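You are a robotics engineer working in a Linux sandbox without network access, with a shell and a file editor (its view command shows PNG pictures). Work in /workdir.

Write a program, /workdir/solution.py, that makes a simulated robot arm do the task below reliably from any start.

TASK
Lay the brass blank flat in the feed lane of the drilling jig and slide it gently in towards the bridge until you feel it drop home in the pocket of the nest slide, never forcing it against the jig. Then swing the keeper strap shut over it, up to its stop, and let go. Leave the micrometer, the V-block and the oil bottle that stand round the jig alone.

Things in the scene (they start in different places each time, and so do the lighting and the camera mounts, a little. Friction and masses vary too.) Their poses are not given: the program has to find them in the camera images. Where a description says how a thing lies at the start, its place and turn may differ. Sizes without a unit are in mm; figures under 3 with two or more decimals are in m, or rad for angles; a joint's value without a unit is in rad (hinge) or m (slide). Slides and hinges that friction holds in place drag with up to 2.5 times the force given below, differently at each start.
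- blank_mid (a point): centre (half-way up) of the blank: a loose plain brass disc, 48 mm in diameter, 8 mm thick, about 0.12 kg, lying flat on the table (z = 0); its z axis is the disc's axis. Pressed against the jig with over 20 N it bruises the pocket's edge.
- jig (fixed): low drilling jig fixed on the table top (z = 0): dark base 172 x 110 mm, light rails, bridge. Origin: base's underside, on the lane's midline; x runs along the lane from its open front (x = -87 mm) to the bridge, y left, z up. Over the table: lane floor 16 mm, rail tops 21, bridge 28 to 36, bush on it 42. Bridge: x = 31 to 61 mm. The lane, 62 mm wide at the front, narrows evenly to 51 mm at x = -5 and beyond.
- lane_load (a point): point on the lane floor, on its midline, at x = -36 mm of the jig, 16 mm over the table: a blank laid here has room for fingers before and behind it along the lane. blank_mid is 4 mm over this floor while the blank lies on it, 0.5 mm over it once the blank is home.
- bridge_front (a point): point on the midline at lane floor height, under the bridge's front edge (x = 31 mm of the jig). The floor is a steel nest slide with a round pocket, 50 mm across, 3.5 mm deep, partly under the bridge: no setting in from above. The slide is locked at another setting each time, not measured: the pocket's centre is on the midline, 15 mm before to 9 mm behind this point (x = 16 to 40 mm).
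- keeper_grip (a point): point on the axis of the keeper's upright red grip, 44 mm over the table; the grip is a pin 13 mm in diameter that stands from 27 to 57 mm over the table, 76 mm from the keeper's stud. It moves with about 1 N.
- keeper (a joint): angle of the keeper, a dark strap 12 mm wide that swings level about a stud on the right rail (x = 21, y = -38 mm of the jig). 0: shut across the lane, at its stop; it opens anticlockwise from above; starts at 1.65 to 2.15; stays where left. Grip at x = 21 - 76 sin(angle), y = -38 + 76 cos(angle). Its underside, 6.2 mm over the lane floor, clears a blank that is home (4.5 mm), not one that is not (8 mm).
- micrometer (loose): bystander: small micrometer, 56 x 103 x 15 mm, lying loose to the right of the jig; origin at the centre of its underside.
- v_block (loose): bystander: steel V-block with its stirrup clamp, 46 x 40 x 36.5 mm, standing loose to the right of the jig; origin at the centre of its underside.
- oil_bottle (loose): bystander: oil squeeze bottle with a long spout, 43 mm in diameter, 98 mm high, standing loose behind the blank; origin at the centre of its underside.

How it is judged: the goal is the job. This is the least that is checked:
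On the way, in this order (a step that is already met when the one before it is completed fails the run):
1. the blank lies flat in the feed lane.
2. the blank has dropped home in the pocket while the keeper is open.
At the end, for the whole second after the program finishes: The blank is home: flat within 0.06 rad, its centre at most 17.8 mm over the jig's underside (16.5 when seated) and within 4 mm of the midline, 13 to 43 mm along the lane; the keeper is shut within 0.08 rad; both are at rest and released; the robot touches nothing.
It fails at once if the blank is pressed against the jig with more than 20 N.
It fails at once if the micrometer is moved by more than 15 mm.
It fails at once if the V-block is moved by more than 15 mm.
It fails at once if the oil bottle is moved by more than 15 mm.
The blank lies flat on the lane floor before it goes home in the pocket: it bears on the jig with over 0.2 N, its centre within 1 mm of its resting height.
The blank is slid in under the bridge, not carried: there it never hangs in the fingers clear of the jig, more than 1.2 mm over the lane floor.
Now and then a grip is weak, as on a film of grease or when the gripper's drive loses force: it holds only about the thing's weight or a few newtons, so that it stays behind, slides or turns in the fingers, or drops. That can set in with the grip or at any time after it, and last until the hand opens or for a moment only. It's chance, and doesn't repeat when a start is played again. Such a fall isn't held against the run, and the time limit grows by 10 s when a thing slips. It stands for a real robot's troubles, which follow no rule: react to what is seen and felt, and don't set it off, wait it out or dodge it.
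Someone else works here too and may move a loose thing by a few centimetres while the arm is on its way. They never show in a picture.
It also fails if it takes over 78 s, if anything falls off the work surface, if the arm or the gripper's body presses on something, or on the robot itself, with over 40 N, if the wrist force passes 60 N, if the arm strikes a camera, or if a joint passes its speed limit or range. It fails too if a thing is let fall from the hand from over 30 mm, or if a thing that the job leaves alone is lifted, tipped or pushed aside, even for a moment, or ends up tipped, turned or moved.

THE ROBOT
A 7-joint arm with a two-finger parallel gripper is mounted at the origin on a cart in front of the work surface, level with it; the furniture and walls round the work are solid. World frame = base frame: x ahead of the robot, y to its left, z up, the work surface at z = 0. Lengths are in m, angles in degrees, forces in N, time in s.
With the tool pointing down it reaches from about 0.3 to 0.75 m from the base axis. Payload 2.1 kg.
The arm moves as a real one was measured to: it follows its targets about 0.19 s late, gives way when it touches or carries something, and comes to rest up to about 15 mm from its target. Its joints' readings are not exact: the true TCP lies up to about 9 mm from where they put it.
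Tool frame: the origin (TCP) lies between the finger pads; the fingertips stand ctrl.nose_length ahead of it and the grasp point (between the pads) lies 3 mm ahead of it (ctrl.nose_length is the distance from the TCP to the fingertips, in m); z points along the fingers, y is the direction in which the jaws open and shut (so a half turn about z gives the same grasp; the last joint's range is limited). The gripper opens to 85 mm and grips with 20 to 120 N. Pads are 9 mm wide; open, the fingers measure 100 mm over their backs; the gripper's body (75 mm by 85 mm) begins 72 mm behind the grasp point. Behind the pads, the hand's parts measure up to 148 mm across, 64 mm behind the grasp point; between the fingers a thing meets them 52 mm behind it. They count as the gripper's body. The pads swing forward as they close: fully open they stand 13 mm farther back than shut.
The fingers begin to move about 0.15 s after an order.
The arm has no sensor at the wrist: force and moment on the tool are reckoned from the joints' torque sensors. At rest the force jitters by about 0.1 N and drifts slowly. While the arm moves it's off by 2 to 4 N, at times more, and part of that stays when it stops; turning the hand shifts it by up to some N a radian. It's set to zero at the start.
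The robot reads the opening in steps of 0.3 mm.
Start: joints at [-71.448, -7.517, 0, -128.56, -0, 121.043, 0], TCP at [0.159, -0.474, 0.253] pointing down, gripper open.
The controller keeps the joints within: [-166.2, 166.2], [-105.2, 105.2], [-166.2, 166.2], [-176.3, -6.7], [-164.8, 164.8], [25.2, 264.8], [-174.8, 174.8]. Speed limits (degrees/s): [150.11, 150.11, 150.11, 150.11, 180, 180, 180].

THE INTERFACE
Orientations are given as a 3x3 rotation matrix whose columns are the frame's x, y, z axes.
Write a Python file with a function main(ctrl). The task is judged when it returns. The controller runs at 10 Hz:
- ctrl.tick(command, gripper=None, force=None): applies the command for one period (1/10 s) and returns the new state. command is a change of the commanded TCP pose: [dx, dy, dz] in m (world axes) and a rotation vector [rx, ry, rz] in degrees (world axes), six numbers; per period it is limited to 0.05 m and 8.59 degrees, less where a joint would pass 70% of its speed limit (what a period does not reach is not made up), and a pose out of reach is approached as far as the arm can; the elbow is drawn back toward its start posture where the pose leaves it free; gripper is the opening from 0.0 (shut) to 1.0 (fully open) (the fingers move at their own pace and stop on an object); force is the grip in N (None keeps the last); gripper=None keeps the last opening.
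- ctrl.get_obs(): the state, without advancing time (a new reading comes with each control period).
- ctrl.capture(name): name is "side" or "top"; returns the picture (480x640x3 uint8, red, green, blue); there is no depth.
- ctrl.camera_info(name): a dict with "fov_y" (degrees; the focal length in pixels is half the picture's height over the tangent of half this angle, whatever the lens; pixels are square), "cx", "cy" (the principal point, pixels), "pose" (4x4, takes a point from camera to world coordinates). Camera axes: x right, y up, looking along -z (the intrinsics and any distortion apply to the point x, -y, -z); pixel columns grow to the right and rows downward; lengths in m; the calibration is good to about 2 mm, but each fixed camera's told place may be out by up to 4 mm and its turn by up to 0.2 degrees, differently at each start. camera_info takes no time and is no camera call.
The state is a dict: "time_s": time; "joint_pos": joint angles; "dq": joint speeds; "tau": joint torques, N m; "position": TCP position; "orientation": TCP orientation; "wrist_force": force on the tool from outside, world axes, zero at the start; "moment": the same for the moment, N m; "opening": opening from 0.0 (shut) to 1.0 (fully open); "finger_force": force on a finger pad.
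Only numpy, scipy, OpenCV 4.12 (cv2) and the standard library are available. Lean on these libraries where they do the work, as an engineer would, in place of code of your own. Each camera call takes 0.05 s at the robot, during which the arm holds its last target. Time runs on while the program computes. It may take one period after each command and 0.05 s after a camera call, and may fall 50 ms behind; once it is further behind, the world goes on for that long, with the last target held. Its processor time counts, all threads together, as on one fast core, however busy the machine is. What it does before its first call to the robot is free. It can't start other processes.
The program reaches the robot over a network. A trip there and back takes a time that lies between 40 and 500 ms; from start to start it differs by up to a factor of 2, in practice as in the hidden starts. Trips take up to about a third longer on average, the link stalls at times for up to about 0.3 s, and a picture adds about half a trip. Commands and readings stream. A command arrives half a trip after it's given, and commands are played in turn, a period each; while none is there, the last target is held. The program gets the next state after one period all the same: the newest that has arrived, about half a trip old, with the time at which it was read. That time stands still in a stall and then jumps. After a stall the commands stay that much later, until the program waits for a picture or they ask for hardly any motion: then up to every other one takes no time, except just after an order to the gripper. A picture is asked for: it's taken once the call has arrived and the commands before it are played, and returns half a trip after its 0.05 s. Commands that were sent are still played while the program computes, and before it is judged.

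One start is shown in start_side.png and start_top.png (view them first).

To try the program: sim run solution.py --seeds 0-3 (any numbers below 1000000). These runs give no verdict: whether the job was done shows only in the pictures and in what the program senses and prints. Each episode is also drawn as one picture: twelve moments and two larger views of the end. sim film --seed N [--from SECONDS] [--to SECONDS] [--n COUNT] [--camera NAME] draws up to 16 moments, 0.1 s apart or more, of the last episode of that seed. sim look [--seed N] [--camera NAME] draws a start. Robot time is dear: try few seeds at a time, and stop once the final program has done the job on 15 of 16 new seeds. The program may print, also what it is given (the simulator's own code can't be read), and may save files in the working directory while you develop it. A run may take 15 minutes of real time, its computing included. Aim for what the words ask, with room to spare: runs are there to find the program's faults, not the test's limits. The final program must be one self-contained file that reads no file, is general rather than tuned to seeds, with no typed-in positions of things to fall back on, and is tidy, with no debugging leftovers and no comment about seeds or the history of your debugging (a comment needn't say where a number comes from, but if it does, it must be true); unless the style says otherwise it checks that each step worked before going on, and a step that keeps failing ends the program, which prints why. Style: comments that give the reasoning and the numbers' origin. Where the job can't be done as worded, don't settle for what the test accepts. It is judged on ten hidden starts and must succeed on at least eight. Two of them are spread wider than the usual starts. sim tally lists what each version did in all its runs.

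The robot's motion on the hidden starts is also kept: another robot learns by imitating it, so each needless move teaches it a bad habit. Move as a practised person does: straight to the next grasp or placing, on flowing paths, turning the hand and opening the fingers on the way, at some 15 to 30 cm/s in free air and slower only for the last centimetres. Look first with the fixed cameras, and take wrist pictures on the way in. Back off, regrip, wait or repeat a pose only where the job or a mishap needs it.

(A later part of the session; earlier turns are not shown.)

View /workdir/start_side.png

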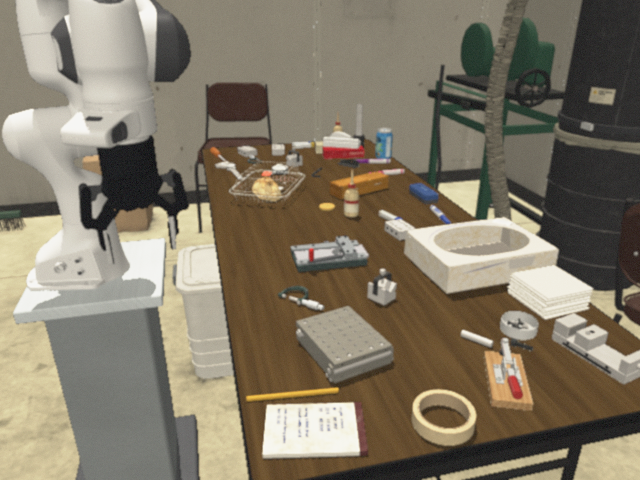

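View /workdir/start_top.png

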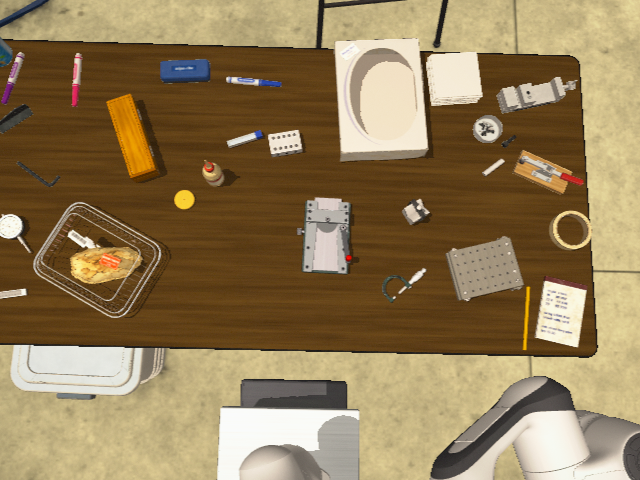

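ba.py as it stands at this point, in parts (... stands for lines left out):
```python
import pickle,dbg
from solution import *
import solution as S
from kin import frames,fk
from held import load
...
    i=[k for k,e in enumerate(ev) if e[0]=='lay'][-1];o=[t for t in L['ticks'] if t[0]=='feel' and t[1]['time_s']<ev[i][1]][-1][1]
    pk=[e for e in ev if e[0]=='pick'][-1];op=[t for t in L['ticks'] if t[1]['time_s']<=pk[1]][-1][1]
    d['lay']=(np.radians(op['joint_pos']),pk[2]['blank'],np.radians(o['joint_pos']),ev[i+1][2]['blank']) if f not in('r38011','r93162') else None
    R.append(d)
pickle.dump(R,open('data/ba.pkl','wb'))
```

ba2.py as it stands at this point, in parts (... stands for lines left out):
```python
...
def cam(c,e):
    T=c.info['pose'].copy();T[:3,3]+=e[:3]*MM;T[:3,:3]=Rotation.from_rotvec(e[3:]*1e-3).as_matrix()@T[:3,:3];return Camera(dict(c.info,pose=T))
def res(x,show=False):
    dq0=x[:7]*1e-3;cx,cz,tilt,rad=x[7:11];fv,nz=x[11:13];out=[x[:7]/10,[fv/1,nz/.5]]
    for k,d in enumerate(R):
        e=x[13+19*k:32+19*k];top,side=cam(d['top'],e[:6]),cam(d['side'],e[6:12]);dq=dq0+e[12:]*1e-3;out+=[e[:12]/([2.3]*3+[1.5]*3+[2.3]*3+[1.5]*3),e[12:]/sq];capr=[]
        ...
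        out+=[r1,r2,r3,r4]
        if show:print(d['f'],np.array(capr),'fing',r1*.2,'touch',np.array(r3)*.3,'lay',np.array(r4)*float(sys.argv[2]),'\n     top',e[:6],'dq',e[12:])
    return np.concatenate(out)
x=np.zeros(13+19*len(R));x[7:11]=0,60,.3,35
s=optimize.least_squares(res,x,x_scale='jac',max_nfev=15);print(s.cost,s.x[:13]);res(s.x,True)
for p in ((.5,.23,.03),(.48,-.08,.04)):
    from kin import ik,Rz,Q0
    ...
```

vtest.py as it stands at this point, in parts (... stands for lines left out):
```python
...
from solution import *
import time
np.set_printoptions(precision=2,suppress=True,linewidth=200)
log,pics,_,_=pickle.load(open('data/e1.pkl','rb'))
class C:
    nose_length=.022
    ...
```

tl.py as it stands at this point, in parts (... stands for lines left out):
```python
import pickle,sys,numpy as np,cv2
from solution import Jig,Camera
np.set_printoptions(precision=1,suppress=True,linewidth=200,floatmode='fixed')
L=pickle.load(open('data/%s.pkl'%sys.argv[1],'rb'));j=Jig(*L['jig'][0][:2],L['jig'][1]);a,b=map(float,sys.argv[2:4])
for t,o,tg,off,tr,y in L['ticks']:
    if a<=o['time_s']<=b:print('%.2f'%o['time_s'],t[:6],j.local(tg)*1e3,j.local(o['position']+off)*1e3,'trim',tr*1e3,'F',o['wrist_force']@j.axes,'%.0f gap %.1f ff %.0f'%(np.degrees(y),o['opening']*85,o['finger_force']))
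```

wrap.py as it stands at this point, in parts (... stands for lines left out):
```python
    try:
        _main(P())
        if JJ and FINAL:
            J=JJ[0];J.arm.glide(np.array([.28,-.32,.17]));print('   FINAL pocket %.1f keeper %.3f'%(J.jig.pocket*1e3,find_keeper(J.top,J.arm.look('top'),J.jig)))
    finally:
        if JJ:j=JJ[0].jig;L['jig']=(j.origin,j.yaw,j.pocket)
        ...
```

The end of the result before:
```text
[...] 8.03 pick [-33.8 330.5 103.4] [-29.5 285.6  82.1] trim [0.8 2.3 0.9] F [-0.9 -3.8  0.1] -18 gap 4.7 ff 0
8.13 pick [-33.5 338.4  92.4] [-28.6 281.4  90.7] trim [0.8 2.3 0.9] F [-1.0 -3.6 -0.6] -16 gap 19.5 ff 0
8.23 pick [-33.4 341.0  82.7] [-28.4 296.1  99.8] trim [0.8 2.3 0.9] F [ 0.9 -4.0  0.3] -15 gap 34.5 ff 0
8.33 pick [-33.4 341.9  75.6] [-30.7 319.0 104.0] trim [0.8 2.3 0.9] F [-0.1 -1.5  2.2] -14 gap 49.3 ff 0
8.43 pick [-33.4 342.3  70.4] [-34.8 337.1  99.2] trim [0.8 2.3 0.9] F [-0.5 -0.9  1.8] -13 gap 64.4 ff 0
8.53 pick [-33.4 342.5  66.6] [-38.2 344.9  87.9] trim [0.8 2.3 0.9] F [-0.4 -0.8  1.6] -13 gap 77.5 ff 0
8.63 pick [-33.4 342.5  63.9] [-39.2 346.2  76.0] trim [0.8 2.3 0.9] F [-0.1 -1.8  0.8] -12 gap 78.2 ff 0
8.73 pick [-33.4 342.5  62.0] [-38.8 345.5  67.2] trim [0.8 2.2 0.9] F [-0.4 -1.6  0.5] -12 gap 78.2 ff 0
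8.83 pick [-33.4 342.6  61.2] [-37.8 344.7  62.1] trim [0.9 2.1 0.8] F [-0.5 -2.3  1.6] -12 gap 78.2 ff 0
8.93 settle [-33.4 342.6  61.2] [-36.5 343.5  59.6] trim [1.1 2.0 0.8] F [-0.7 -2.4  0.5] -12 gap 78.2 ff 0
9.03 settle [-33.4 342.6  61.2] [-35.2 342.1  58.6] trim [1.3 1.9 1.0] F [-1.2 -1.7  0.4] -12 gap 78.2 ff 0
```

```bash
cd /workdir; cp solution.py old1.py; sed -i 's/from solution import/from old1 import/; s/import solution as S/import old1 as S/' held.py ba.py ba2.py; cat > capf.py <<'E'
import numpy as np
from scipy import ndimage, optimize
def find_cap(camera, picture, rim):
    grey = picture[..., 1].astype(np.float32)
    outline = camera.project(rim)
    outward = outline - outline.mean(0)
    outward *= 0.8 / np.linalg.norm(outward, axis=1, keepdims=True)
    def contrast(shifts):
        inner, outer = (ndimage.map_coordinates(grey, np.moveaxis(shifts[:, None] + outline + side * outward, -1, 0)[::-1], order=1) for side in (-1, 1))
        return np.tanh((outer - inner) / 80).mean(1)
    best = np.zeros(2)
    for reach, step in ((10, 0.5), (0.6, 0.05)):
        steps = np.arange(-reach, reach + step / 2, step)
        shifts = best + np.stack(np.meshgrid(steps, steps), -1).reshape(-1, 2)
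        scores = contrast(shifts)
        best = shifts[scores.argmax()]
    return best, scores.max()
E
python3 - <<'E'
s=open('ba.py').read()
a=s.index("def edges");b=s.index("R=[]")
s=s[:a]+'''from capf import find_cap
def edges(c,im,o):
    q=np.radians(o['joint_pos'])+np.array([1.5,-1,7,-15,10,7,0])*1e-3;T=frames(q)[5];a=np.linspace(0,2*np.pi,48,endpoint=False)[:,None];t=.15
    rim=np.array([.088,.0787,0])+.0336*(np.cos(a)*[np.cos(t),-np.sin(t),0]+np.sin(a)*[0,0,1]);rim=rim@T[:3,:3].T+T[:3,3];s,sc=find_cap(c,im,rim);print(s,round(sc,2),end=' | ');return c.project(rim.mean(0))+s
'''+s[b:].replace("R.append(d)","R.append(d);print()")
open('ba.py','w').write(s)
s=open('ba2.py').read()
a=s.index("            ray=");b=s.index("        q,px=")
s=s[:a]+"            r=top.project(c)-pts;out.append(r/(.3 if n=='top+' else .7));capr+=list(r)\n"+s[b:]
s=s.replace("[fv/1,nz/.5]","[fv/1,nz/.5,tilt,rad]").replace("x[7:11]=0,60,.3,35","x[7:11]=0,78,0,0").replace("max_nfev=15","max_nfev=15,loss='soft_l1',f_scale=2")
open('ba2.py','w').write(s)
E
export OMP_NUM_THREADS=1; python3 ba.py; python3 ba2.py 0.01 .8
```

```text
[1.25 0.2 ] 0.69 | [1.7 0.2] 0.72 | [0.15 0.35] 0.76 | [-0.9   0.15] 0.71 | [0.3  0.15] 0.71 | 
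[ 1.   -0.55] 0.7 | [ 0.75 -1.05] 0.74 | [ 1.6 -1.7] 0.69 | [ 0.65 -1.05] 0.74 | 
[ 0.5 -1.3] 0.78 | [ 0.1 -1.4] 0.8 | [ 0.15 -1.75] 0.76 | [ 0.15 -1.5 ] 0.77 | 
[ 0.9 -0.6] 0.75 | [ 1.05 -0.45] 0.74 | [ 1.   -0.15] 0.72 | [ 0.5  -0.45] 0.74 | [0.8 0.7] 0.75 | [ 1.05 -0.7 ] 0.73 | [ 0.9  -0.75] 0.79 | 
[ 0.45 -3.45] 0.73 | [-0.45 -3.45] 0.8 | [-1.25 -4.6 ] 0.75 | [-0.6  -4.45] 0.79 | 
[ 0.15 -1.2 ] 0.71 | [ 0.1 -1. ] 0.77 | [-0.35 -0.75] 0.75 | [-0.15 -0.95] 0.76 | 
[-3.15  1.65] 0.76 | 
[ 0.6  -3.65] 0.71 | 
[ 2.45 -1.75] 0.71 | 
[-1.85  3.05] 0.73 | 
60.96256316989926 [ -0.13   0.16   8.49 -11.12   9.38   2.9   -2.42   0.07  76.12   0.     0.    -0.65  -0.3 ]
r48853 [ 0.09 -0.02 -0.43  0.07  0.13 -0.19  0.47 -0.44  0.12  0.35] fing [-0.03 -0.02] touch [0.02] lay [-0.44  0.19] 
     top [-0.38 -0.4   3.32  0.81 -0.6   0.95] dq [-0.  0. -0. -0. -0. -0. -0.]
r35497 [-0.09 -0.29  0.08 -0.02 -0.19  0.18  0.13  0.14] fing [-0.15 -0.09] touch [-0.05] lay [-0.01  0.08] 
     top [-0.38  0.5  -0.73  1.17  0.69 -1.76] dq [ 0. -0.  0.  0. -0.  0. -0.]
r11373 [-0.17 -0.17  0.05 -0.14 -0.12 -0.01  0.04  0.15] fing [-0.11  0.7 ] touch [0.1] lay [-0.29 -0.17] 
     top [-0.48  0.42  0.58 -0.15  1.16 -0.41] dq [-0. -0.  0.  0. -0.  0.  0.]
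r38011 [-0.16  0.05 -0.29  0.1  -0.03 -0.29  0.33  0.1   0.   -1.05 -0.08  0.25 -0.05  0.49] fing [0.07 0.23] touch [0.02] lay [] 
     top [-0.44  1.46 -0.47 -0.36 -0.62  0.41] dq [-0. -0. -0.  0.  0.  0. -0.]
r12205 [-0.1  -0.18 -0.12 -0.35 -0.06  0.3   0.14  0.69] fing [ 0.06 -0.22] touch [-0.01] lay [1.33 0.51] 
     top [-4.8  -0.66  1.49 -0.57  1.01  1.72] dq [-0.  0. -0. -0. -0. -0. -0.]
r73454 [-0.06 -0.08 -0.25  0.01 -0.02 -0.31  0.08  0.12] fing [-0.03 -0.16] touch [-0.04] lay [0.66 0.78] 
     top [-0.58  0.44  0.64 -0.82  0.47  1.06] dq [-0.  0. -0. -0.  0. -0. -0.]
r93145 [ 0.03 -0.18] fing [0.04 0.04] touch [-0.15] lay [-0.11 -0.41] 
     top [ 2.16 -3.16  0.18 -1.6  -0.89 -0.28] dq [ 0. -0.  0.  0.  0.  0.  0.]
r38332 [-1.36  0.66] fing [ 0.31 -0.12] touch [-0.07] lay [ 1.16 -0.13] 
     top [-2.97  0.23 -0.04 -1.21  0.49 -0.13] dq [ 0.  0.  0.  0.  0. -0. -0.]
r93162 [-0.25  0.51] fing [ 0.03 -0.  ] touch [0.13] lay [] 
     top [-0.88  1.98 -1.28  0.63 -0.29 -1.07] dq [ 0.  0.  0. -0. -0. -0.  0.]
r10945 [ 0.27 -0.42] fing [0.06 0.  ] touch [-0.04] lay [-0.34 -0.76] 
     top [ 3.3  -1.42  2.48 -0.39 -1.06  1.  ] dq [-0. -0. -0.  0.  0.  0.  0.]
err [-7.51  3.31 -3.56  4.11 11.    2.56]
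err [-4.86  5.75 -3.59  7.35  7.3   2.06]
```

```bash
cd /workdir; cat > solution.py <<'E'
"""Load a brass blank into a drilling jig and shut the keeper over it.

The top camera finds the jig, its pocket, the keeper and the blank, and so defines the working frame. That
frame and the joints' readings disagree by more than the lane allows, so in one short stop above the blank
the top camera also measures the wrist, while the side camera checks that the blank is still in its place.
The blank is laid in the lane, pushed in with the shut fingertips until they feel the pocket stop it, and
the keeper is swung shut by its grip.

Units: m, rad, N, s.
"""
from collections import deque

import cv2
import numpy as np
from scipy import ndimage, optimize
from scipy.spatial.transform import Rotation

MM = 1e-3
DT = 0.1
UP = np.array([0.0, 0.0, 1.0])

# Blank and jig, from the task's description.
BLANK_RADIUS, BLANK_HEIGHT = 24 * MM, 8 * MM
FLOOR, RAIL_TOP, BRIDGE_TOP = 16 * MM, 21 * MM, 36 * MM
STUD = np.array([21, -38]) * MM
KEEPER_ARM = 76 * MM
PIN_RADIUS, PIN_FOOT, PIN_TOP = 6.5 * MM, 27 * MM, 57 * MM
# The screw heads on rails and bridge in the jig's frame, measured in top pictures.
SCREWS = np.array([(x, side * y, z) for side in (1, -1) for x, y, z in (
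    (74, 42.5, 21), (54.7, 43.4, 36), (37, 43.4, 36), (-30, 42.5, 21), (-76, 42.5, 21))]) * MM
# The bottle's radius is given; the height of its red cap was triangulated from both cameras.
BOTTLE_RADIUS, BOTTLE_CAP = 21.5 * MM, 88 * MM
# 10 mm before lane_load the lane is wider (56.5 mm), and the blank still lies wholly on the slide.
LAY_X = -46 * MM

# From the robot's description: (100 mm over the backs - 85 mm) / 2 is a finger's thickness.
STROKE, FINGER = 85 * MM, 7.5 * MM
PICK_GAP = 2 * BLANK_RADIUS + 24 * MM    # room for the side camera's poor judgement of depth
PIN_GAP = 2 * PIN_RADIUS + 24 * MM

TRAVEL = 0.30                # speed in free air
FEEL = 0.015                 # speed of a touch: meeting the table at this speed gives about 10 N
ACCELERATION = 0.6
TURN_RATE = np.radians(72)   # under the controller's 8.59 degrees a period

# The arm's links (a, d, alpha: modified DH of a Franka arm); they reproduce the reported TCP.
LINKS = ((0, .333, 0), (0, 0, -90), (0, .316, 90), (.0825, 0, 90), (-.0825, .384, -90), (0, 0, 90), (.088, 0, 90))
# Calibrated from pictures of the arm and touches on the table: what the joints read too little, and the rim
# of the dark, slightly tilted cap on top of the wrist, in the sixth link's frame.
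JOINT_OFFSETS = np.array([-0.1, 0.2, 8.5, -11.1, 9.4, 2.9, 0.0]) * 1e-3
WRIST_CAP = np.array([(88 + 33.2 * np.cos(a), 76.1 - 5 * np.cos(a), 33.6 * np.sin(a))
                      for a in np.linspace(0, 2 * np.pi, 48, endpoint=False)]) * MM
# An impedance model that follows logged slow motions to a mm or two: gains at the joints and at the tool,
# and 90 % of the joints' friction (N m), so that making up for it does not set the arm hunting.
JOINT_STIFFNESS, TOOL_STIFFNESS = np.diag([40, 30, 50, 25, 35, 25, 10]), np.diag([400, 400, 400, 15, 15, 15])
JOINT_DAMPING, TOOL_DAMPING = np.diag([4, 6, 5, 5, 3, 2, 1]), np.diag([37, 37, 37, 2, 2, 2])
FRICTION = 0.9 * np.array([0.6, 1.1, 0.55, 1.0, 0.6, 1.05, 0.3])


class Failure(Exception):
    """The job cannot go on."""


# ---------------------------------------------------------------- geometry

def heading(angle):
    return np.array([np.cos(angle), np.sin(angle), 0.0])


def at_height(point, z):
    return np.array([point[0], point[1], z])


def cylinder(centre, radius, *heights):
    """Points round an upright cylinder at the given heights."""
    angles = np.linspace(0, 2 * np.pi, 32, endpoint=False)
    return np.array([at_height(centre, z) + radius * heading(a) for z in heights for a in angles])


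def blank_shape(centre):
    return cylinder(centre, BLANK_RADIUS, centre[2] - BLANK_HEIGHT / 2, centre[2] + BLANK_HEIGHT / 2)


def bezier(points):
    """A smooth path from the first point to the last, drawn towards those in between."""
    t = np.linspace(0, 1, 60)[:, None, None]
    curve = np.array(points, float)[None]
    while curve.shape[1] > 1:
        curve = (1 - t) * curve[:, :-1] + t * curve[:, 1:]
    return curve[:, 0]


def mileage(path):
    return np.r_[0, np.cumsum(np.linalg.norm(np.diff(path, axis=0), axis=1))]


def clearance(points, place, yaw, half_sizes):
    """Least level distance of the points from a rectangle (across, along the jaws) round the hand."""
    outside = abs((points - place) @ np.column_stack([heading(yaw), heading(yaw + np.pi / 2)])) - half_sizes
    return (np.linalg.norm(np.maximum(outside, 0), axis=1) + np.minimum(outside.max(1), 0)).min(initial=1.0)


class Camera:
    def __init__(self, info, shift=(0.0, 0.0)):
        self.axes, self.place = info["pose"][:3, :3], info["pose"][:3, 3]
        self.focal = 240 / np.tan(np.radians(info["fov_y"] / 2))
        self.centre = np.array([info["cx"], info["cy"]]) + shift

    def project(self, points):
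        local = (np.asarray(points) - self.place) @ self.axes
        return self.centre + self.focal * local[..., :2] * (1, -1) / -local[..., 2:]

    def on_plane(self, pixels, z):
        """Where the pixels' rays meet the height z."""
        flat = (np.asarray(pixels) - self.centre) * (1, -1) / self.focal
        rays = flat @ self.axes[:, :2].T - self.axes[:, 2]
        return self.place + rays * (z - self.place[2]) / rays[..., 2:]

    def slope(self, point):
        """Pixels per metre that the point moves along the world's axes (2 x 3)."""
        return (self.project(point + MM * np.eye(3)) - self.project(point)).T / MM

    def misplacement(self, point):
        """How a point of known height seems to move with small errors in the camera's place and turn (3 x 6)."""
        ray = point - self.place
        return (np.eye(3) - np.outer(ray / ray[2], UP)) @ np.hstack([-np.eye(3), np.cross(ray, np.eye(3)).T])


class Jig:
    def __init__(self, x, y, yaw):
        self.origin, self.yaw = np.array([x, y, 0.0]), yaw
        self.along = heading(yaw)
        self.axes = np.column_stack([self.along, heading(yaw + np.pi / 2), UP])
        self.pocket = self.keeper = None

    def world(self, local):
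        return self.origin + np.asarray(local) @ self.axes.T

    def local(self, point):
        return (point - self.origin) @ self.axes

    def pin(self, angle, z):
        """The axis of the keeper's grip at height z."""
        return self.world([STUD[0] - KEEPER_ARM * np.sin(angle), STUD[1] + KEEPER_ARM * np.cos(angle), z])

    def covers(self, point):
        x, y, _ = self.local(point)
        return -87 * MM < x < 85 * MM and abs(y) < 55 * MM

    def in_lane(self, point):
        """Whether a blank centred here lies on the slide between the rails (0.5 mm allowed for the camera)."""
        x, y, _ = self.local(point)
        half_width = np.interp(x, [-87 * MM, -5 * MM], [31 * MM, 25.5 * MM])
        return -72 * MM < x < 45 * MM and abs(y) < half_width - BLANK_RADIUS + 0.5 * MM


# ---------------------------------------------------------------- vision

def sample(layer, pixels):
    return ndimage.map_coordinates(layer, [pixels[..., 1], pixels[..., 0]], order=1, output=np.float32)


def brassiness(picture, table):
    """1 on the blank, 0 on jig, hand and table (`table`: the wood's green less its blue).

    It saturates early, so that a shadow across the blank hardly moves its outline.
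    """
    return np.clip((picture[..., 1].astype(np.float32) - picture[..., 2] - table) / 22, 0, 1)


def table_tint(camera, picture):
    """The wood's green less its blue: most of what lies within reach is bare table."""
    places = np.stack(np.meshgrid(np.linspace(0.35, 0.7, 30), np.linspace(-0.3, 0.3, 30), 0), -1)
    return np.median(sample(picture[..., 1].astype(np.float32) - picture[..., 2], camera.project(places)))


def redness(picture):
    """Near 1 for pure red, under about 0.4 for the brown table, whatever the brightness."""
    red, green = picture[..., 0].astype(np.float32), picture[..., 1]
    return (red - green) / (red + 20)


def blobs(mask):
    """Area, centre and pixels of each connected patch."""
    count, labels, stats, centres = cv2.connectedComponentsWithStats(mask.astype(np.uint8))
    for i in range(1, count):
        x, y, w, h, area = stats[i]
        yield area, centres[i], np.argwhere(labels[y:y + h, x:x + w] == i)[:, ::-1] + (x, y)


def best_shift(score, reach):
    """The pixel shift within reach that scores highest (`score` takes many at once), and its score."""
    best = np.zeros(2)
    for extent, step in ((reach, 0.5), (0.6, 0.05)):
        steps = np.arange(-extent, extent + step / 2, step)
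        shifts = best + np.stack(np.meshgrid(steps, steps), -1).reshape(-1, 2)
        scores = score(shifts)
        best = shifts[scores.argmax()]
    return best, scores.max()


def match_outline(camera, layer, shape, reach, saturation=1.0):
    """The pixel shift at which a convex shape's outline is best seen as a step down from inside to outside."""
    hull = cv2.convexHull(camera.project(shape).astype(np.float32))[:, 0]
    loop = np.vstack([hull, hull[:1]])
    along = mileage(loop)
    outline = np.column_stack([np.interp(np.linspace(0, along[-1], 48, endpoint=False), along, c) for c in loop.T])
    outward = (np.roll(outline, -1, 0) - np.roll(outline, 1, 0))[:, ::-1] * (1, -1)
    outward *= 0.9 / np.linalg.norm(outward, axis=1, keepdims=True)

    def score(shifts):
        inner, outer = (sample(layer, shifts[:, None] + outline + side * outward) for side in (-1, 1))
        return np.tanh((inner - outer) / saturation).mean(1)
    return best_shift(score, reach)


def find_jig(camera, picture):
    """Coarse search for a light plate with the jig's screw pattern, then a fit to the screw heads."""
    light = picture[..., 2].astype(np.float32)      # the table has hardly any blue in it
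    dots = cv2.morphologyEx(light, cv2.MORPH_BLACKHAT, np.ones((5, 5), np.uint8))
    cell, half = 2.5 * MM, 46
    grid = np.stack(np.meshgrid(np.arange(0.22, 0.86, cell), np.arange(-0.42, 0.32, cell), RAIL_TOP,
                                indexing="ij"), -1)[:, :, 0]
    maps = [sample(layer, camera.project(grid)) for layer in (light, cv2.GaussianBlur(dots, (0, 0), 1))]
    patch = np.stack(np.meshgrid(*[np.arange(-half, half + 1) * cell] * 2, 0, indexing="ij"), -1)[:, :, 0]
    candidates = []
    for yaw in np.radians(np.arange(-54, 55, 3)):
        local = Jig(0, 0, yaw).local(patch)[..., :2]
        plate = (abs(local[..., 0]) < 86 * MM) & (abs(local[..., 1]) < 53 * MM)
        heads = sum(np.exp(-np.square(local - screw[:2]).sum(-1) / (2 * (3.5 * MM) ** 2)) for screw in SCREWS)
        score = sum(cv2.matchTemplate(layer, np.float32(template), cv2.TM_CCOEFF_NORMED)
                    for layer, template in zip(maps, (plate, heads)))
        i, j = np.unravel_index(score.argmax(), score.shape)
        candidates.append((score[i, j], *grid[i + half, j + half, :2], yaw))
    pose = np.array(max(candidates)[1:])

    def head_near(pixel):
        for _ in range(5):
            u, v = pixel.round().astype(int)
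            vs, us = np.mgrid[v - 3:v + 4, u - 3:u + 4]
            weight = (dots[vs, us] + 0.1) * np.exp(-((us - pixel[0]) ** 2 + (vs - pixel[1]) ** 2) / 4)
            pixel = np.array([(weight * us).sum(), (weight * vs).sum()]) / weight.sum()
        return pixel

    for _ in range(2):
        heads = np.array([head_near(pixel) for pixel in camera.project(Jig(*pose).world(SCREWS))])
        fit = optimize.least_squares(lambda p: (camera.project(Jig(*p).world(SCREWS)) - heads).ravel(),
                                     pose, loss="cauchy", f_scale=0.3, x_scale=(MM, MM, 0.01))
        pose = fit.x
    # The strap can hide a screw and shadows can spoil others.
    if (np.linalg.norm(fit.fun.reshape(-1, 2), axis=1) < 0.7).sum() < 7:
        raise Failure("I cannot find the jig")
    return Jig(*pose)


def find_pocket(camera, picture, jig):
    """The pocket's centre along the lane: its near rim is an arc from light floor to darker bottom."""
    light = np.log(picture[..., 2] + np.float32(10))
    centres = np.arange(14, 42.1, 0.25) * MM
    arc = np.array([heading(a) for a in np.radians(np.arange(130, 231, 5))])
    middles = np.array([(x, 0, FLOOR) for x in centres])[:, None]
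    outside, inside = (sample(light, camera.project(jig.world(middles + r * MM * arc))) for r in (26.5, 23.5))
    return centres[np.median(outside - inside, axis=1).argmax()]


def find_keeper(camera, picture, jig):
    """The keeper's angle, from where along its circle the grip's red shows; None if it does not."""
    angles = np.arange(-0.3, 2.5, 0.01)
    pins = np.array([[jig.pin(a, z * MM) for z in (38, 44, 50)] for a in angles])
    red = ndimage.uniform_filter1d(sample(redness(picture), camera.project(pins)).mean(1), 9)
    if red.max() < 0.4:
        return None
    weight = np.maximum(red - 0.7 * red.max(), 0) * (abs(angles - angles[red.argmax()]) < 0.2)
    return np.average(angles, weights=weight)


def find_blank(camera, picture, jig):
    """The blank's centre from above: the roundest yellow patch of its size, or any such patch on the jig."""
    brass = brassiness(picture, table_tint(camera, picture) + 10)
    candidates = []
    for area, pixel, pixels in blobs(brass > 0.7):
        place = camera.on_plane(pixel, BLANK_HEIGHT)
        if area > 50 and 0.25 < np.hypot(*place[:2]) < 0.85:
            radius = BLANK_RADIUS * np.linalg.norm(camera.slope(place)[0])
            _, outer = cv2.minEnclosingCircle(pixels.astype(np.float32))
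            oddness = abs(area / (np.pi * radius ** 2) - 1) + abs(outer / radius - 1)
            # The bottle, cream rather than yellow, can look as round.
            green, blue = np.median(picture[pixels[:, 1], pixels[:, 0], 1:], axis=0)
            if blue < 0.55 * green and (oddness < 0.4 or jig.covers(place)):
                candidates.append((oddness, pixel, pixels))
    if not candidates:
        raise Failure("I cannot find the blank")
    _, pixel, pixels = min(candidates, key=lambda candidate: candidate[0])

    centre = camera.on_plane(pixel, FLOOR + BLANK_HEIGHT / 2)
    if not jig.covers(centre):
        centre = camera.on_plane(pixel, BLANK_HEIGHT / 2)
    elif jig.local(centre)[0] > 0:
        # The bridge hides part of it: go by its rear edge.
        rear = jig.local(camera.on_plane(pixels, centre[2]))[:, 0].min()
        return jig.world([rear + BLANK_RADIUS, *jig.local(centre)[1:]])
    shift, _ = match_outline(camera, cv2.GaussianBlur(brass, (0, 0), 0.8), blank_shape(centre), 2)
    centre = camera.on_plane(camera.project(centre) + shift, centre[2])
    if jig.covers(centre) and not jig.in_lane(centre):
        centre[2] += (RAIL_TOP - FLOOR) / 2        # tilted, one edge on a rail
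    return centre


def find_obstacles(camera, picture, jig, blank):
    """What the hand must keep clear of: any red cap that could be the bottle's, and the clutter near the blank."""
    caps = [camera.on_plane(pixel, BOTTLE_CAP) for area, pixel, _ in blobs(redness(picture) > 0.55) if 8 < area < 150]
    grip = jig.pin(jig.keeper, BOTTLE_CAP)
    bottles = np.reshape([cap for cap in caps if np.linalg.norm(cap - grip) > 0.04], (-1, 3))

    # Shadows are darker than the table, things are lighter. Their top edges are taken to stand 45 mm high.
    u, v = camera.project(blank).round().astype(int)
    green = picture[..., 1]
    table = np.median(green[max(v - 50, 0):v + 50, max(u - 50, 0):u + 50])
    pixels = np.argwhere(green > 1.5 * table + 10)[:, ::-1]
    pixels = pixels[np.linalg.norm(camera.on_plane(pixels, blank[2]) - blank, axis=1) > BLANK_RADIUS + 5 * MM]
    clutter = camera.on_plane(pixels, 45 * MM)
    return bottles, clutter[np.linalg.norm((clutter - blank)[:, :2], axis=1) < 0.12]


# ---------------------------------------------------------------- the arm

def link_frames(joints):
    frames = [np.eye(4)]
    for (a, d, alpha), angle in zip(LINKS, joints):
        ca, sa, c, s = np.cos(np.radians(alpha)), np.sin(np.radians(alpha)), np.cos(angle), np.sin(angle)
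        frames.append(frames[-1] @ [[c, -s, 0, a], [s * ca, c * ca, -sa, -d * sa],
                                    [s * sa, c * sa, ca, d * ca], [0, 0, 0, 1]])
    return np.array(frames[1:])


def jacobian(frames, point):
    axes, origins = frames[:, :3, 2], frames[:, :3, 3]
    return np.hstack([np.cross(axes, point - origins), axes]).T


class Arm:
    """Moves the hand, pointing down, in the top camera's frame. Yaw is the heading of the tool's x axis."""

    def __init__(self, ctrl, top):
        self.ctrl, self.top = ctrl, top
        # A Kalman filter over the joints' offsets and the errors in the top camera's place and turn.
        self.errors = np.r_[JOINT_OFFSETS, np.zeros(6)]
        self.covariance = np.diag(np.square([0.0012] * 7 + [2.5 * MM] * 3 + [np.radians(0.1)] * 3))
        state = ctrl.get_obs()
        self.read(state)
        self.sent = state["position"], Rotation.from_matrix(state["orientation"])
        self.yaw = np.arctan2(self.axes[1, 0], self.axes[0, 0])
        self.trail = deque(maxlen=7)
        self.rest_at(self.tcp)
        self.trim = np.zeros(3)
        self.order = None, None
        self.readings = deque(maxlen=12)
        self.fresh = True

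    def sensitivity(self, point):
        """How a point on the wrist or hand moves, in the top camera's frame, with the filter's errors."""
        return np.hstack([jacobian(self.frames, point)[:3], self.top.misplacement(point)])

    def read(self, state):
        self.state = state
        self.joints = np.radians(state["joint_pos"])
        self.frames = link_frames(self.joints)
        self.jacobian = jacobian(self.frames, state["position"])
        self.offset = self.sensitivity(state["position"]) @ self.errors
        self.twist = Rotation.from_rotvec(self.jacobian[3:] @ self.errors[:7])
        self.tcp, self.axes = state["position"] + self.offset, self.twist.as_matrix() @ state["orientation"]
        self.gap = state["opening"] * STROKE

    def learn(self, rows, surprise, noise):
        """Take in a measurement that is `surprise` off its prediction. The hand stays where it is."""
        rows, before = np.atleast_2d(rows), self.offset
        spread = rows @ self.covariance @ rows.T + noise ** 2 * np.eye(len(rows))
        gain = self.covariance @ rows.T @ np.linalg.inv(spread)
        self.errors = self.errors + gain @ np.atleast_1d(surprise)
        self.covariance = self.covariance - gain @ rows @ self.covariance
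        self.read(self.state)
        self.rest_at(self.target + self.offset - before)

    def learn_height(self, surprise):
        self.learn(self.sensitivity(self.tcp)[2], surprise, 0.5 * MM)

    def learn_wrist(self, picture):
        """Find the wrist's dark cap in a top picture (the arm hides the fingers). False if it does not show."""
        rim = WRIST_CAP @ self.frames[5, :3, :3].T + self.frames[5, :3, 3]
        rows = self.sensitivity(rim.mean(0))
        rim = rim + rows @ self.errors
        shift, score = match_outline(self.top, -picture[..., 1].astype(np.float32), rim, 10, saturation=80)
        if score > 0.45:       # a clear view scores about 0.75
            self.learn(self.top.slope(rim.mean(0)) @ rows, shift, 0.3)
        return score > 0.45

    def nose(self, gap):
        """TCP to fingertips. The pads swing on an arc; these numbers give it the stated 13 mm."""
        def arc(width):
            return np.sqrt((57.15 * MM) ** 2 - (width / 2 - 5.2 * MM) ** 2)
        return self.ctrl.nose_length + arc(gap) - arc(0)

    def tip_height(self):
        """Height of the lower fingertip."""
        return self.tcp[2] - self.nose(self.gap) - abs(self.axes[2, 1]) * (self.gap / 2 + FINGER)

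    def velocity(self):
        (t0, p0, _), (t1, p1, _) = self.readings[-2], self.readings[-1]
        return (p1 - p0) / (t1 - t0)

    def resistance(self, direction):
        """The force against a direction, now and over the last second: the reading's bias wanders."""
        forces = [-force @ direction for _, _, force in self.readings]
        return forces[-1], np.median(forces[:-2])

    def blocked(self, direction):
        now, usual = self.resistance(direction)
        return now - usual > 7

    def fingers(self, gap, force=None):
        """Order the fingers to move; it goes out with the next step."""
        self.order = gap / STROKE, force

    def rest_at(self, target):
        self.target, self.speed = target, 0.0
        self.trail.extend([target] * self.trail.maxlen)

    def step(self, target, yaw, free=True):
        """One period towards a pose. Left alone, friction stops the arm some 5 mm short, so it is made up for."""
        velocity = np.r_[target - self.target, 0, 0, yaw - self.yaw] / DT
        if free:
            # Integrate the distance from the recent path, not from one point of it: the link's delay varies.
            # At speed, and against an obstacle, that distance says nothing about a steady error.
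            trail = np.array(self.trail)
            recent = np.concatenate([np.linspace(a, b, 10) for a, b in zip(trail[1:5], trail[2:6])]) - self.tcp
            miss = recent[np.linalg.norm(recent, axis=1).argmin()]
            pace = np.linalg.norm(np.diff(trail, axis=0), axis=1).max() / DT
            self.trim += 0.15 * np.clip(miss, -3 * MM, 3 * MM) / (1 + (pace / 0.05) ** 2)

        # Each joint's friction opposes the way it has yet to go, the elbow's drift back to the middle included.
        jac = self.jacobian
        inverse = np.linalg.pinv(jac)
        elbow_drift = -0.2 * self.joints[2] * (np.eye(7) - inverse @ jac)[:, 2]
        to_go = inverse @ (np.r_[target - self.tcp, 0, 0, 0] + 0.2 * velocity) + elbow_drift
        torque = (FRICTION * np.clip(to_go / 0.003, -1, 1)
                  + (JOINT_DAMPING + jac.T @ TOOL_DAMPING @ jac) @ inverse @ velocity)
        # Leaving 0.14 s of lag in every direction alike keeps the path's shape without exciting the arm.
        lead = jac @ np.linalg.solve(JOINT_STIFFNESS + jac.T @ TOOL_STIFFNESS @ jac, torque) - 0.14 * velocity

        position = target - self.offset + self.trim + lead[:3]
        rotation = Rotation.from_rotvec(lead[3:]) * self.twist.inv() * Rotation.from_euler("xz", [np.pi, yaw])
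        move, turn = position - self.sent[0], (rotation * self.sent[1].inv()).as_rotvec(degrees=True)
        move *= 0.048 / max(np.linalg.norm(move), 0.048)       # the controller would drop what is over its limits
        turn *= 8.5 / max(np.linalg.norm(turn), 8.5)
        self.sent = self.sent[0] + move, Rotation.from_rotvec(turn, degrees=True) * self.sent[1]
        self.target, self.yaw, self.speed = target, yaw, np.linalg.norm(velocity[:3])
        self.trail.append(target)

        (opening, force), self.order = self.order, (None, None)
        last_time = self.state["time_s"]
        self.read(self.ctrl.tick(np.r_[move, turn], gripper=opening, force=force))
        self.fresh = self.state["time_s"] > last_time + 0.3 * DT
        if self.fresh:
            self.readings.append((self.state["time_s"], self.state["position"], self.state["wrist_force"]))

    def follow(self, path, yaw=None, turn=(0.0, 1.0), speed=TRAVEL, end_speed=0.012, free=True, watch=None):
        """Run along a path, turning to `yaw` over the share `turn` of it. False if `watch` stopped it."""
        distances = mileage(path)
        length, yaws = max(distances[-1], 1e-6), (self.yaw, self.yaw if yaw is None else yaw)
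        speed = min(speed, TURN_RATE * length * (turn[1] - turn[0]) / max(abs(yaws[1] - yaws[0]), 1e-6))
        done, pace = 0.0, self.speed
        while done < length:
            # The braking fades out over the last centimetres: after a hard stop the arm swings 5 mm too far.
            left = length - done
            pace = min(speed, pace + ACCELERATION * DT, min(np.sqrt(ACCELERATION * left), left / 0.36) + end_speed)
            done = min(done + pace * DT, length)
            point = np.array([np.interp(done, distances, axis) for axis in path.T])
            self.step(point, np.interp(done / length, turn, yaws), free)
            if watch and watch():
                self.speed = 0.0
                return False
        return True

    def glide(self, *points, **how):
        return self.follow(bezier([self.target, *points]), **how)

    def settle(self, until):
        """Let the lagging arm catch up, if it has to, for a second at most."""
        for _ in range(10):
            if self.fresh and until():
                return
            self.step(self.target, self.yaw)

    def feel(self, direction, distance, firm=2.0, free=True):
        """Creep on until something stops the hand with the force `firm`, and rest there. False if nothing does."""
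        start, stalled, unloaded, touched = self.target, 0, 0.0, False
        for _ in range(round(distance / FEEL / DT) + 30):
            # While the link stalls I would be pressing on blind, so I wait for it.
            self.step(self.target + direction * FEEL * DT * self.fresh, self.yaw, free and not stalled)
            if not self.fresh:
                continue
            force, usual = self.resistance(direction)
            unloaded = unloaded if stalled else usual
            stalled = stalled + 1 if self.velocity() @ direction < 0.5 * FEEL else 0
            force, behind = force - unloaded, (self.target - self.tcp) @ direction
            # In motion the force reading is off by several N, so a small rise only counts if the hand has stopped.
            touched = (force > 8 or (stalled >= 1 and force > firm + 1.5) or stalled >= 11
                       or (stalled >= 3 and force > firm and behind > 7 * MM))
            if touched or (self.tcp - start) @ direction > distance:
                break
        self.rest_at(self.target - ((self.target - self.tcp) @ direction) * direction)
        return touched

    def move_fingers(self, gap, force=None, rise=0.0):
        """Move the fingers on the spot, and wait until they are there or have met something."""
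        self.fingers(gap, force)
        start, before = self.target, self.gap
        for tick in range(1, 16):
            last = self.gap
            self.step(start + UP * rise * min(tick / 2, 1), self.yaw, free=False)
            stopped = abs(self.gap - last) < 0.5 * MM or abs(self.gap - gap) < MM
            if self.fresh and stopped and abs(self.gap - before) > 2 * MM:
                return

    def capture(self, camera):
        """A picture, and the state that goes with it."""
        picture = self.ctrl.capture(camera)
        self.read(self.ctrl.get_obs())
        self.rest_at(self.target)
        return picture


# ---------------------------------------------------------------- the job

class Job:
    def __init__(self, ctrl):
        self.top = Camera(ctrl.camera_info("top"))
        top_view, side_view = ctrl.capture("top"), ctrl.capture("side")
        self.jig = jig = find_jig(self.top, top_view)
        jig.pocket = find_pocket(self.top, top_view, jig)
        self.survey(top_view)

        # The two cameras' told poses disagree by a few pixels. Line the side camera up with the top one where
        # it will be used: at the blank and at the keeper's grip.
        info = ctrl.camera_info("side")
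        side = Camera(info)
        self.tint = table_tint(side, side_view)
        brass = brassiness(side_view, self.tint)
        self.side_at_blank = Camera(info, match_outline(side, brass, blank_shape(self.blank), 6)[0])
        grip = cylinder(jig.pin(jig.keeper, 0), PIN_RADIUS, PIN_FOOT, PIN_TOP)
        self.side_at_jig = Camera(info, match_outline(side, redness(side_view), grip, 6)[0])
        # What else is yellow in the side view must not be taken for the blank later.
        outline = self.side_at_blank.project(blank_shape(self.blank))
        hole = cv2.fillConvexPoly(np.zeros_like(brass), cv2.convexHull(outline.round().astype(np.int32)), 1)
        self.other_brass = brass * (1 - cv2.dilate(hole, np.ones((5, 5))))

        self.arm = Arm(ctrl, self.top)
        self.wrist_seen = False
        self.just_surveyed = False
        self.held = None       # the held blank's centre in the tool's frame

    def survey(self, picture):
        self.jig.keeper = find_keeper(self.top, picture, self.jig)
        if self.jig.keeper is None:
            raise Failure("I cannot find the keeper's grip")
        self.blank = find_blank(self.top, picture, self.jig)
        self.bottles, self.clutter = find_obstacles(self.top, picture, self.jig, self.blank)

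    def look_from_aside(self):
        """After a mishap: take the arm out of the top camera's view of the work, and take a picture."""
        arm = self.arm
        arm.glide(at_height(arm.target, 0.16), at_height(arm.target, 0.18), np.array([0.28, -0.32, 0.17]))
        return arm.capture("top")

    def start_afresh(self, reason):
        print(reason)
        self.survey(self.look_from_aside())
        self.just_surveyed = True

    def bottle_clearance(self, place, yaw):
        """The linkage (148 mm along the jaws) is level with the bottle, the body (75 x 85 mm) with its spout."""
        return min(clearance(self.bottles, place, yaw, (20 * MM, 74 * MM)) - BOTTLE_RADIUS,
                   clearance(self.bottles, place, yaw, (38 * MM, 43 * MM)) - 8 * MM)

    def grasp_yaw(self):
        """Jaws along the side camera's line of sight, as far as the surroundings allow.

        Shutting then centres the blank in the one direction that this camera cannot judge. The bottle, behind
        the blank, is thus also on the hand's narrow side.
        """
        if self.jig.covers(self.blank):
            return self.jig.yaw - np.pi / 2
        sight = self.blank - self.side_at_blank.place
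        best = np.arctan2(sight[1], sight[0]) - np.pi / 2

        def merit(yaw):
            room = min(clearance(self.clutter, self.blank, yaw, (11 * MM, PICK_GAP / 2 + 12 * MM)),
                       self.bottle_clearance(self.blank, yaw))
            return min(room, 15 * MM) / MM - 10 * (yaw - best) ** 2
        return max(best + np.radians(np.arange(-90, 90, 5)), key=merit)

    def travel(self, leaving, arriving, yaw, turn, **how):
        """Go by the given control points, bowed towards the robot no more than passing the bottle needs."""
        def bowed(bow):
            middle = (leaving[-1] + arriving[0]) / 2 - (bow, 0, 0)
            return bezier([self.arm.target, *leaving, middle, *arriving])

        def merit(bow):
            path = bowed(bow)
            yaws = np.interp(mileage(path) / mileage(path)[-1], turn, (self.arm.yaw, yaw))
            return min(25 * MM, *map(self.bottle_clearance, path[::2], yaws[::2])) - 0.02 * bow
        return self.arm.follow(bowed(max((0.0, 0.08, 0.16, 0.24), key=merit)), yaw, turn, **how)

    def check_blank(self, picture):
        """Follow the blank in a side picture, in case it has been moved. False if it is not within 7 cm."""
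        side = self.side_at_blank
        brass = np.maximum(brassiness(picture, self.tint) - self.other_brass, 0)
        corners = side.project(cylinder(self.blank, 0.07, self.blank[2]))
        (u0, v0), (u1, v1) = corners.min(0).astype(int), corners.max(0).astype(int) + 1
        _, filled, _, (u, v) = cv2.minMaxLoc(cv2.blur(brass, (15, 7))[v0:v1, u0:u1])
        if filled < 0.25:
            return False
        pixel = np.array([u0 + u, v0 + v])
        pixel = pixel + match_outline(side, brass, blank_shape(side.on_plane(pixel, self.blank[2])), 4, 0.4)[0]
        if np.linalg.norm(pixel - side.project(self.blank)) > 1.1:      # else the top camera's place is the better one
            self.blank = side.on_plane(pixel, self.blank[2])
        return True

    def holding(self):
        """Squeezed, the fingers read some 3 mm less than the blank measures; gripped off centre, less still."""
        return 30 * MM < self.arm.gap < 2 * BLANK_RADIUS + 4 * MM

    def pick(self):
        """Grasp the blank. True if it is between the fingers."""
        arm, nose = self.arm, self.arm.nose(PICK_GAP)
        level = self.blank[2] - BLANK_HEIGHT / 2
        # With the tips 55 mm up, the near finger leaves the side camera a free view of the blank.
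        hover, yaw = at_height(self.blank, level + 55 * MM + nose), self.grasp_yaw()
        arm.fingers(PICK_GAP)
        if np.linalg.norm((hover - arm.target)[:2]) > 0.08:
            above = hover + 0.07 * UP
            self.travel([arm.target + 0.2 * (above - arm.target)], [above, hover], yaw, (0.0, 0.95))
        else:
            arm.glide(at_height(arm.target, hover[2]), hover, yaw=yaw)

        if not self.just_surveyed and not self.jig.covers(self.blank) and not self.check_blank(arm.capture("side")):
            self.start_afresh("The blank is not where it was.")
            return False
        self.just_surveyed = False
        if not self.wrist_seen:
            arm.settle(lambda: np.linalg.norm(arm.velocity()) < 0.03)
            self.wrist_seen = arm.learn_wrist(arm.capture("top"))

        # The blank is only 8 mm thick, so the fingertips feel for the table.
        arm.glide(at_height(self.blank, hover[2] - 5 * MM), at_height(self.blank, hover[2] - 15 * MM),
                  at_height(self.blank, level + 6 * MM + nose), yaw=self.grasp_yaw(), speed=0.12, end_speed=FEEL)
        on_table = level < MM
        touched = arm.feel(-UP, 16 * MM if on_table else 7 * MM)
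        if on_table and not touched:
            raise Failure("I cannot feel the table")
        if arm.tip_height() > level + 4.5 * MM:
            print("A finger came down on something.")
            return False
        if on_table:
            arm.learn_height(-arm.tip_height())

        # The pads swing forward as they shut; the hand rises by as much, so that they do not dig in.
        arm.move_fingers(0, 40, rise=arm.nose(2 * BLANK_RADIUS) - arm.nose(arm.gap))
        if not self.holding():
            print("The fingers did not close on the blank.")
            arm.move_fingers(PICK_GAP)
            return False
        # The jaws have centred it between them; across them it has stayed where it was.
        self.held = (self.blank - arm.tcp) @ arm.axes * (1, 0, 1)
        return True

    def lay(self):
        """Carry the blank to the lane and put it down there. True if it came down on the floor."""
        arm, jig, start = self.arm, self.jig, self.arm.target
        yaw = jig.yaw - np.pi / 2       # jaws along the lane, where there is room for the fingers

        def hand_for(underside):
            return jig.world([LAY_X, 0, underside + BLANK_HEIGHT / 2 + self.held[2]]) - self.held[0] * heading(yaw)

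        def blank_now():
            return arm.tcp + arm.axes @ self.held

        def lost():
            return not self.holding()

        # The carry stays low, just over the jig's 42 mm bush, so that a blank that slips has not far to fall.
        lift, above = at_height(start, hand_for(65 * MM)[2]), hand_for(60 * MM)
        if self.travel([lift, lift], [above, above, hand_for(40 * MM), hand_for(RAIL_TOP + 5 * MM)], yaw, (0.12, 0.92),
                       end_speed=FEEL, watch=lost):
            # The lane leaves 4 mm either side.
            arm.settle(lambda: abs(jig.local(blank_now())[1]) < 1.5 * MM)
        if lost():
            if np.linalg.norm((arm.tcp - start)[:2]) < 30 * MM:
                print("The blank stayed behind.")
            else:
                self.start_afresh("The blank slipped out of the fingers.")
            return False

        touched = arm.feel(-UP, 16 * MM)
        excess = blank_now()[2] - BLANK_HEIGHT / 2 - FLOOR
        laid = touched and self.holding() and excess < 2.2 * MM      # on a rail it tilts, its centre 2.5 mm up
        if laid:
            arm.learn_height(-excess)
            self.blank = jig.world([jig.local(blank_now())[0], 0, FLOOR + BLANK_HEIGHT / 2])
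        arm.move_fingers(2 * BLANK_RADIUS + 10 * MM)
        if not laid:
            self.start_afresh("I did not feel the blank come down flat in the lane.")
        return laid

    def push_home(self):
        """Push the blank along the lane with the shut fingertips. True if the pocket is felt to stop it."""
        arm, jig = self.arm, self.jig

        def hand_at(x, tips):
            return jig.world([x, 0, tips + arm.nose(0)])

        def shut_when_clear():
            if arm.target[2] > hand_at(0, FLOOR + BLANK_HEIGHT + 4 * MM)[2]:
                arm.fingers(0, 20)

        # The tips run 1.5 mm over the floor, where they still bear on a blank that has dropped 3.5 mm.
        low, over = FLOOR + 1.5 * MM, FLOOR + BLANK_HEIGHT + 16 * MM
        behind = jig.local(self.blank)[0] - BLANK_RADIUS - FINGER - 7 * MM
        home = jig.pocket + MM - BLANK_RADIUS - FINGER      # the pocket is 2 mm wider than the blank

        # The front finger would meet the bridge, so it steps back over the blank to join the other.
        if np.linalg.norm(arm.target - hand_at(behind, low)) < 0.1:
            lift = at_height(arm.target, hand_at(0, over)[2])
            way, speed = [lift, lift, hand_at(behind, over)], 0.12
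        else:
            way, speed = [hand_at(behind, 0.15), hand_at(behind, 0.15)], TRAVEL
        arm.glide(*way, hand_at(behind, over), hand_at(behind, low + 2 * MM), yaw=jig.yaw - np.pi / 2,
                  speed=speed, end_speed=0.02, watch=shut_when_clear)

        corner, near_home = hand_at(behind, low), hand_at(max(home - 6 * MM, behind + 2 * MM), low)
        stopped = (arm.glide(corner, corner, corner, near_home, speed=0.045, end_speed=FEEL,
                             watch=lambda: arm.blocked(jig.along))
                   and arm.feel(jig.along, 13 * MM))
        # The pocket's far wall must be what stopped it; the fingers give by a mm or so.
        if stopped and -2.5 * MM < jig.local(arm.tcp)[0] - home < 5 * MM:
            return True
        arm.rest_at(arm.tcp)
        arm.glide(arm.tcp - 10 * MM * jig.along, speed=0.05)
        self.start_afresh("I did not feel the blank stop in the pocket.")
        return False

    def swing_keeper(self):
        """Take the keeper by its grip, swing it against its stop and let go. True if it is then seen shut."""
        arm, jig = self.arm, self.jig
        # Tips at 42 mm have 15 mm of the grip and clear the bridge.
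        grip, over = 42 * MM + arm.nose(2 * PIN_RADIUS), PIN_TOP + 20 * MM + arm.nose(0)

        def open_when_clear():
            if arm.target[2] > BRIDGE_TOP + 10 * MM + arm.nose(0):
                arm.fingers(PIN_GAP)

        def lost():
            return abs(arm.gap - 2 * PIN_RADIUS) > 6 * MM

        # Off the blank first, so as not to lift it out of the pocket. The jaws face along the grip's path and
        # turn with it, so that a pad drives it and nothing depends on friction.
        back = arm.target - 9 * MM * jig.along
        lift, top = at_height(back, over), jig.pin(jig.keeper, over + 10 * MM)
        arm.glide(back, back, lift, lift, top, top, top, jig.pin(jig.keeper, grip), speed=0.2,
                  yaw=jig.yaw + jig.keeper - np.pi / 2, turn=(0.06, 0.88), watch=open_when_clear)
        arm.settle(lambda: arm.tcp[2] < grip + 5 * MM and np.linalg.norm((arm.target - arm.tcp)[:2]) < 3 * MM)
        arm.move_fingers(0, 20)

        if not lost():
            arc = np.array([jig.pin(angle, arm.tcp[2]) for angle in np.linspace(jig.keeper, 0.02, 40)])
            if arm.follow(arc, jig.yaw - np.pi / 2, speed=0.1, end_speed=FEEL, free=False,
                          watch=lambda: lost() or arm.blocked(heading(arm.yaw + np.pi / 2))):
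                # The keeper drags with up to 2.5 N; only a greater force is its stop.
                arm.feel(jig.along, 12 * MM, firm=3.5, free=False)
            else:
                arm.rest_at(arm.tcp)
        arm.move_fingers(PIN_GAP - 10 * MM)
        arm.glide(at_height(arm.target, over + 10 * MM), speed=0.2)

        # The side camera judges a shut keeper well, an open one poorly: there its grip moves along the line of sight.
        angle = find_keeper(self.side_at_jig, arm.capture("side"), jig)
        if angle is None or angle > 1.0:
            angle = find_keeper(self.top, self.look_from_aside(), jig)
        if angle is None:
            raise Failure("I cannot find the keeper's grip")
        jig.keeper = angle
        return angle < 0.045

    def load(self):
        for _ in range(6):
            if (self.jig.in_lane(self.blank) or (self.pick() and self.lay())) and self.push_home():
                return
        raise Failure("I could not get the blank home in six attempts")

    def shut_keeper(self):
        for _ in range(3):
            if self.swing_keeper():
                return
            print(f"The keeper is still {self.jig.keeper:.2f} rad open.")
        raise Failure("the keeper will not shut")


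def main(ctrl):
    try:
        job = Job(ctrl)
        job.load()
        job.shut_keeper()
        print("The blank is home and the keeper is shut.")
    except Failure as reason:
        print(f"Stopped: {reason}.")
E
cat > vtest.py <<'E'
from common import D,pickle
from solution import *
import old1,glob,time
np.set_printoptions(precision=2,suppress=True,linewidth=200)
o0=pickle.load(open('data/e1.pkl','rb'))[1]['start'][2]
class C:
    nose_length=.022
    def __init__(s,d):s.d=d
    def camera_info(s,n):return s.d[n+'_info']
    def capture(s,n):return s.d[n]
    def get_obs(s):return o0
for d in D:
    t=time.time();J=Job(C(d));t=time.time()-t;O=old1.Job(C(d));u,v=J.top.project(J.blank).round().astype(int)
    print('%.2fs'%t,'blank diff',(J.blank-O.blank)[:2]*1e3,'side b',J.side_at_blank.centre-O.side_at_table.centre,'side j',J.side_at_jig.centre-O.side_at_jig.centre,'tint',table_tint(J.top,d['top']),J.tint,d['top'][v+3,u])
for f in 'r70648 r48853 r35497 r11373 r38011 r12205 r73454 r93145 r38332 r93162 r10945'.split():
    L=pickle.load(open('data/%s.pkl'%f,'rb'));J=Job(C(dict(top=L['pics'][0][1],side=L['pics'][1][1],top_info=L['info']['top'],side_info=L['info']['side'])))
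    sp=[p for p in L['pics'] if p[0]=='side'];b=J.blank.copy();J.blank=b+[.01,0,0];ok=J.check_blank(sp[1][1]);s=J.side_at_blank
    old=[e for e in L['jobs'] if e[0]=='look_at_blank'];old=old[0][2]['blank'] if old else b
    print(f,ok,'px',s.project(J.blank)-s.project(b),'mm',(J.blank-b)[:2]*1e3,'old',(old-b)[:2]*1e3,'keeper %.3f'%find_keeper(J.side_at_jig,sp[-1][1],J.jig),end=' ')
    tp=[p for p in L['pics'] if p[0]=='top+']
    if tp:
        a=J.arm
        for p in tp[:2]:a.read(p[2]);o=a.offset;e=a.errors.copy();print(a.learn_wrist(p[1]),(a.offset-o)*1e3,end=' ')
    tp=[p for p in L['pics'][2:] if p[0]=='top']
    if f!='r70648':print(J.jig.local(find_blank(J.top,tp[-1][1],J.jig))*1e3,end='')
    print()
E
OMP_NUM_THREADS=1 python3 vtest.py
```

```text
0.30s blank diff [1.01 0.61] side b [-0.21 -0.63] side j [-0.07 -0.19] tint 41.21565 28.672174 [244 181  47]
0.27s blank diff [0.78 1.09] side b [-0.04 -0.49] side j [-0.19  0.11] tint 37.70181 28.874544 [250 213  60]
0.26s blank diff [0.45 1.03] side b [-0.17 -0.41] side j [-0.08  0.28] tint 39.910446 30.818707 [252 236  65]
0.27s blank diff [0.26 0.99] side b [-0.12 -0.88] side j [-0.52 -0.39] tint 37.17463 29.143879 [250 213  63]
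0.27s blank diff [0.53 1.07] side b [-0.13 -0.75] side j [ 0.2 -0.2] tint 43.361584 29.19088 [238 227  62]
0.28s blank diff [1.31 0.86] side b [-0.48 -0.9 ] side j [ 0.1  -0.48] tint 45.280205 31.06528 [237 233  55]
0.26s blank diff [0.75 1.02] side b [-0.14 -0.63] side j [ 0.3  -0.27] tint 34.179955 28.153534 [235 214  68]
0.29s blank diff [0.22 0.89] side b [ 0.08 -0.82] side j [-0.09 -0.42] tint 40.87956 30.919933 [244 231  67]
0.27s blank diff [0.62 0.92] side b [-0.33 -0.68] side j [-0.01 -0.62] tint 45.09243 29.09911 [237 220  47]
0.28s blank diff [1.12 1.2 ] side b [-0.26 -0.71] side j [-0.13  0.42] tint 39.584137 27.483929 [240 206  50]
0.27s blank diff [0.09 0.79] side b [-0.05 -0.37] side j [ 0.03 -0.73] tint 37.761837 24.099964 [251 210  49]
0.26s blank diff [0.22 1.19] side b [-0.12 -0.45] side j [ 0.37 -0.15] tint 38.22689 24.137484 [240 189  52]
r70648 True px [-0.5   0.29] mm [-2.21 -2.14] old [0. 0.] keeper -0.005 
r48853 True px [0.05 0.42] mm [-0.63 -3.55] old [-1.31 -0.86] keeper 0.002 True [-0.96 -1.83 -0.06] True [-0.07 -0.36 -0.03] [-46.4   -2.15  20.  ]
r35497 True px [0.29 0.17] mm [ 0.58 -1.53] old [-0.75 -1.02] keeper 0.014 True [ 0.03 -1.44 -0.03] True [ 0.65  0.05 -0.02] [-47.8   -1.76  20.  ]
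r11373 True px [-0.16  0.64] mm [-1.25 -5.25] old [-0.22 -0.89] keeper -0.001 True [ 1.3  -0.73 -0.  ] True [ 0.25  0.34 -0.07] [-47.6    3.33  20.  ]
r38011 True px [ 2.42 -1.56] mm [8.79 9.91] old [ 8.97 17.3 ] keeper 0.002 True [ 0.05 -1.32 -0.02] True [-0.04 -0.45  0.09] [-42.1   -9.85  22.5 ]
r12205 True px [-4.69  2.02] mm [-17.85 -14.25] old [-16.95  -8.38] keeper 0.033 True [6.2  0.07 0.12] True [-0.16  0.94 -0.13] [-47.32  -1.21  20.  ]
r73454 True px [-0.01  0.55] mm [-0.7  -4.45] old [-0.09 -0.79] keeper 0.000 True [1.37 0.02 0.01] True [-0.38 -0.02  0.01] [-47.57  -2.05  20.  ]
r93145 True px [0.   0.64] mm [-1.01 -4.55] old [-1.01 -0.61] keeper 0.002 [-48.2    1.81  20.  ]
r38332 True px [6.72 0.63] mm [ 18.12 -10.59] old [18.42 -6.83] keeper -0.002 [-46.56  -4.26  20.  ]
r93162 True px [-5.85 -1.77] mm [-15.17  17.03] old [-16.61  25.86] keeper -0.016 [-45.07  -4.71  22.5 ]
r10945 True px [0.08 0.41] mm [-0.26 -3.02] old [-0.53 -1.07] keeper 0.008 [-46.48  -1.09  20.  ]
```

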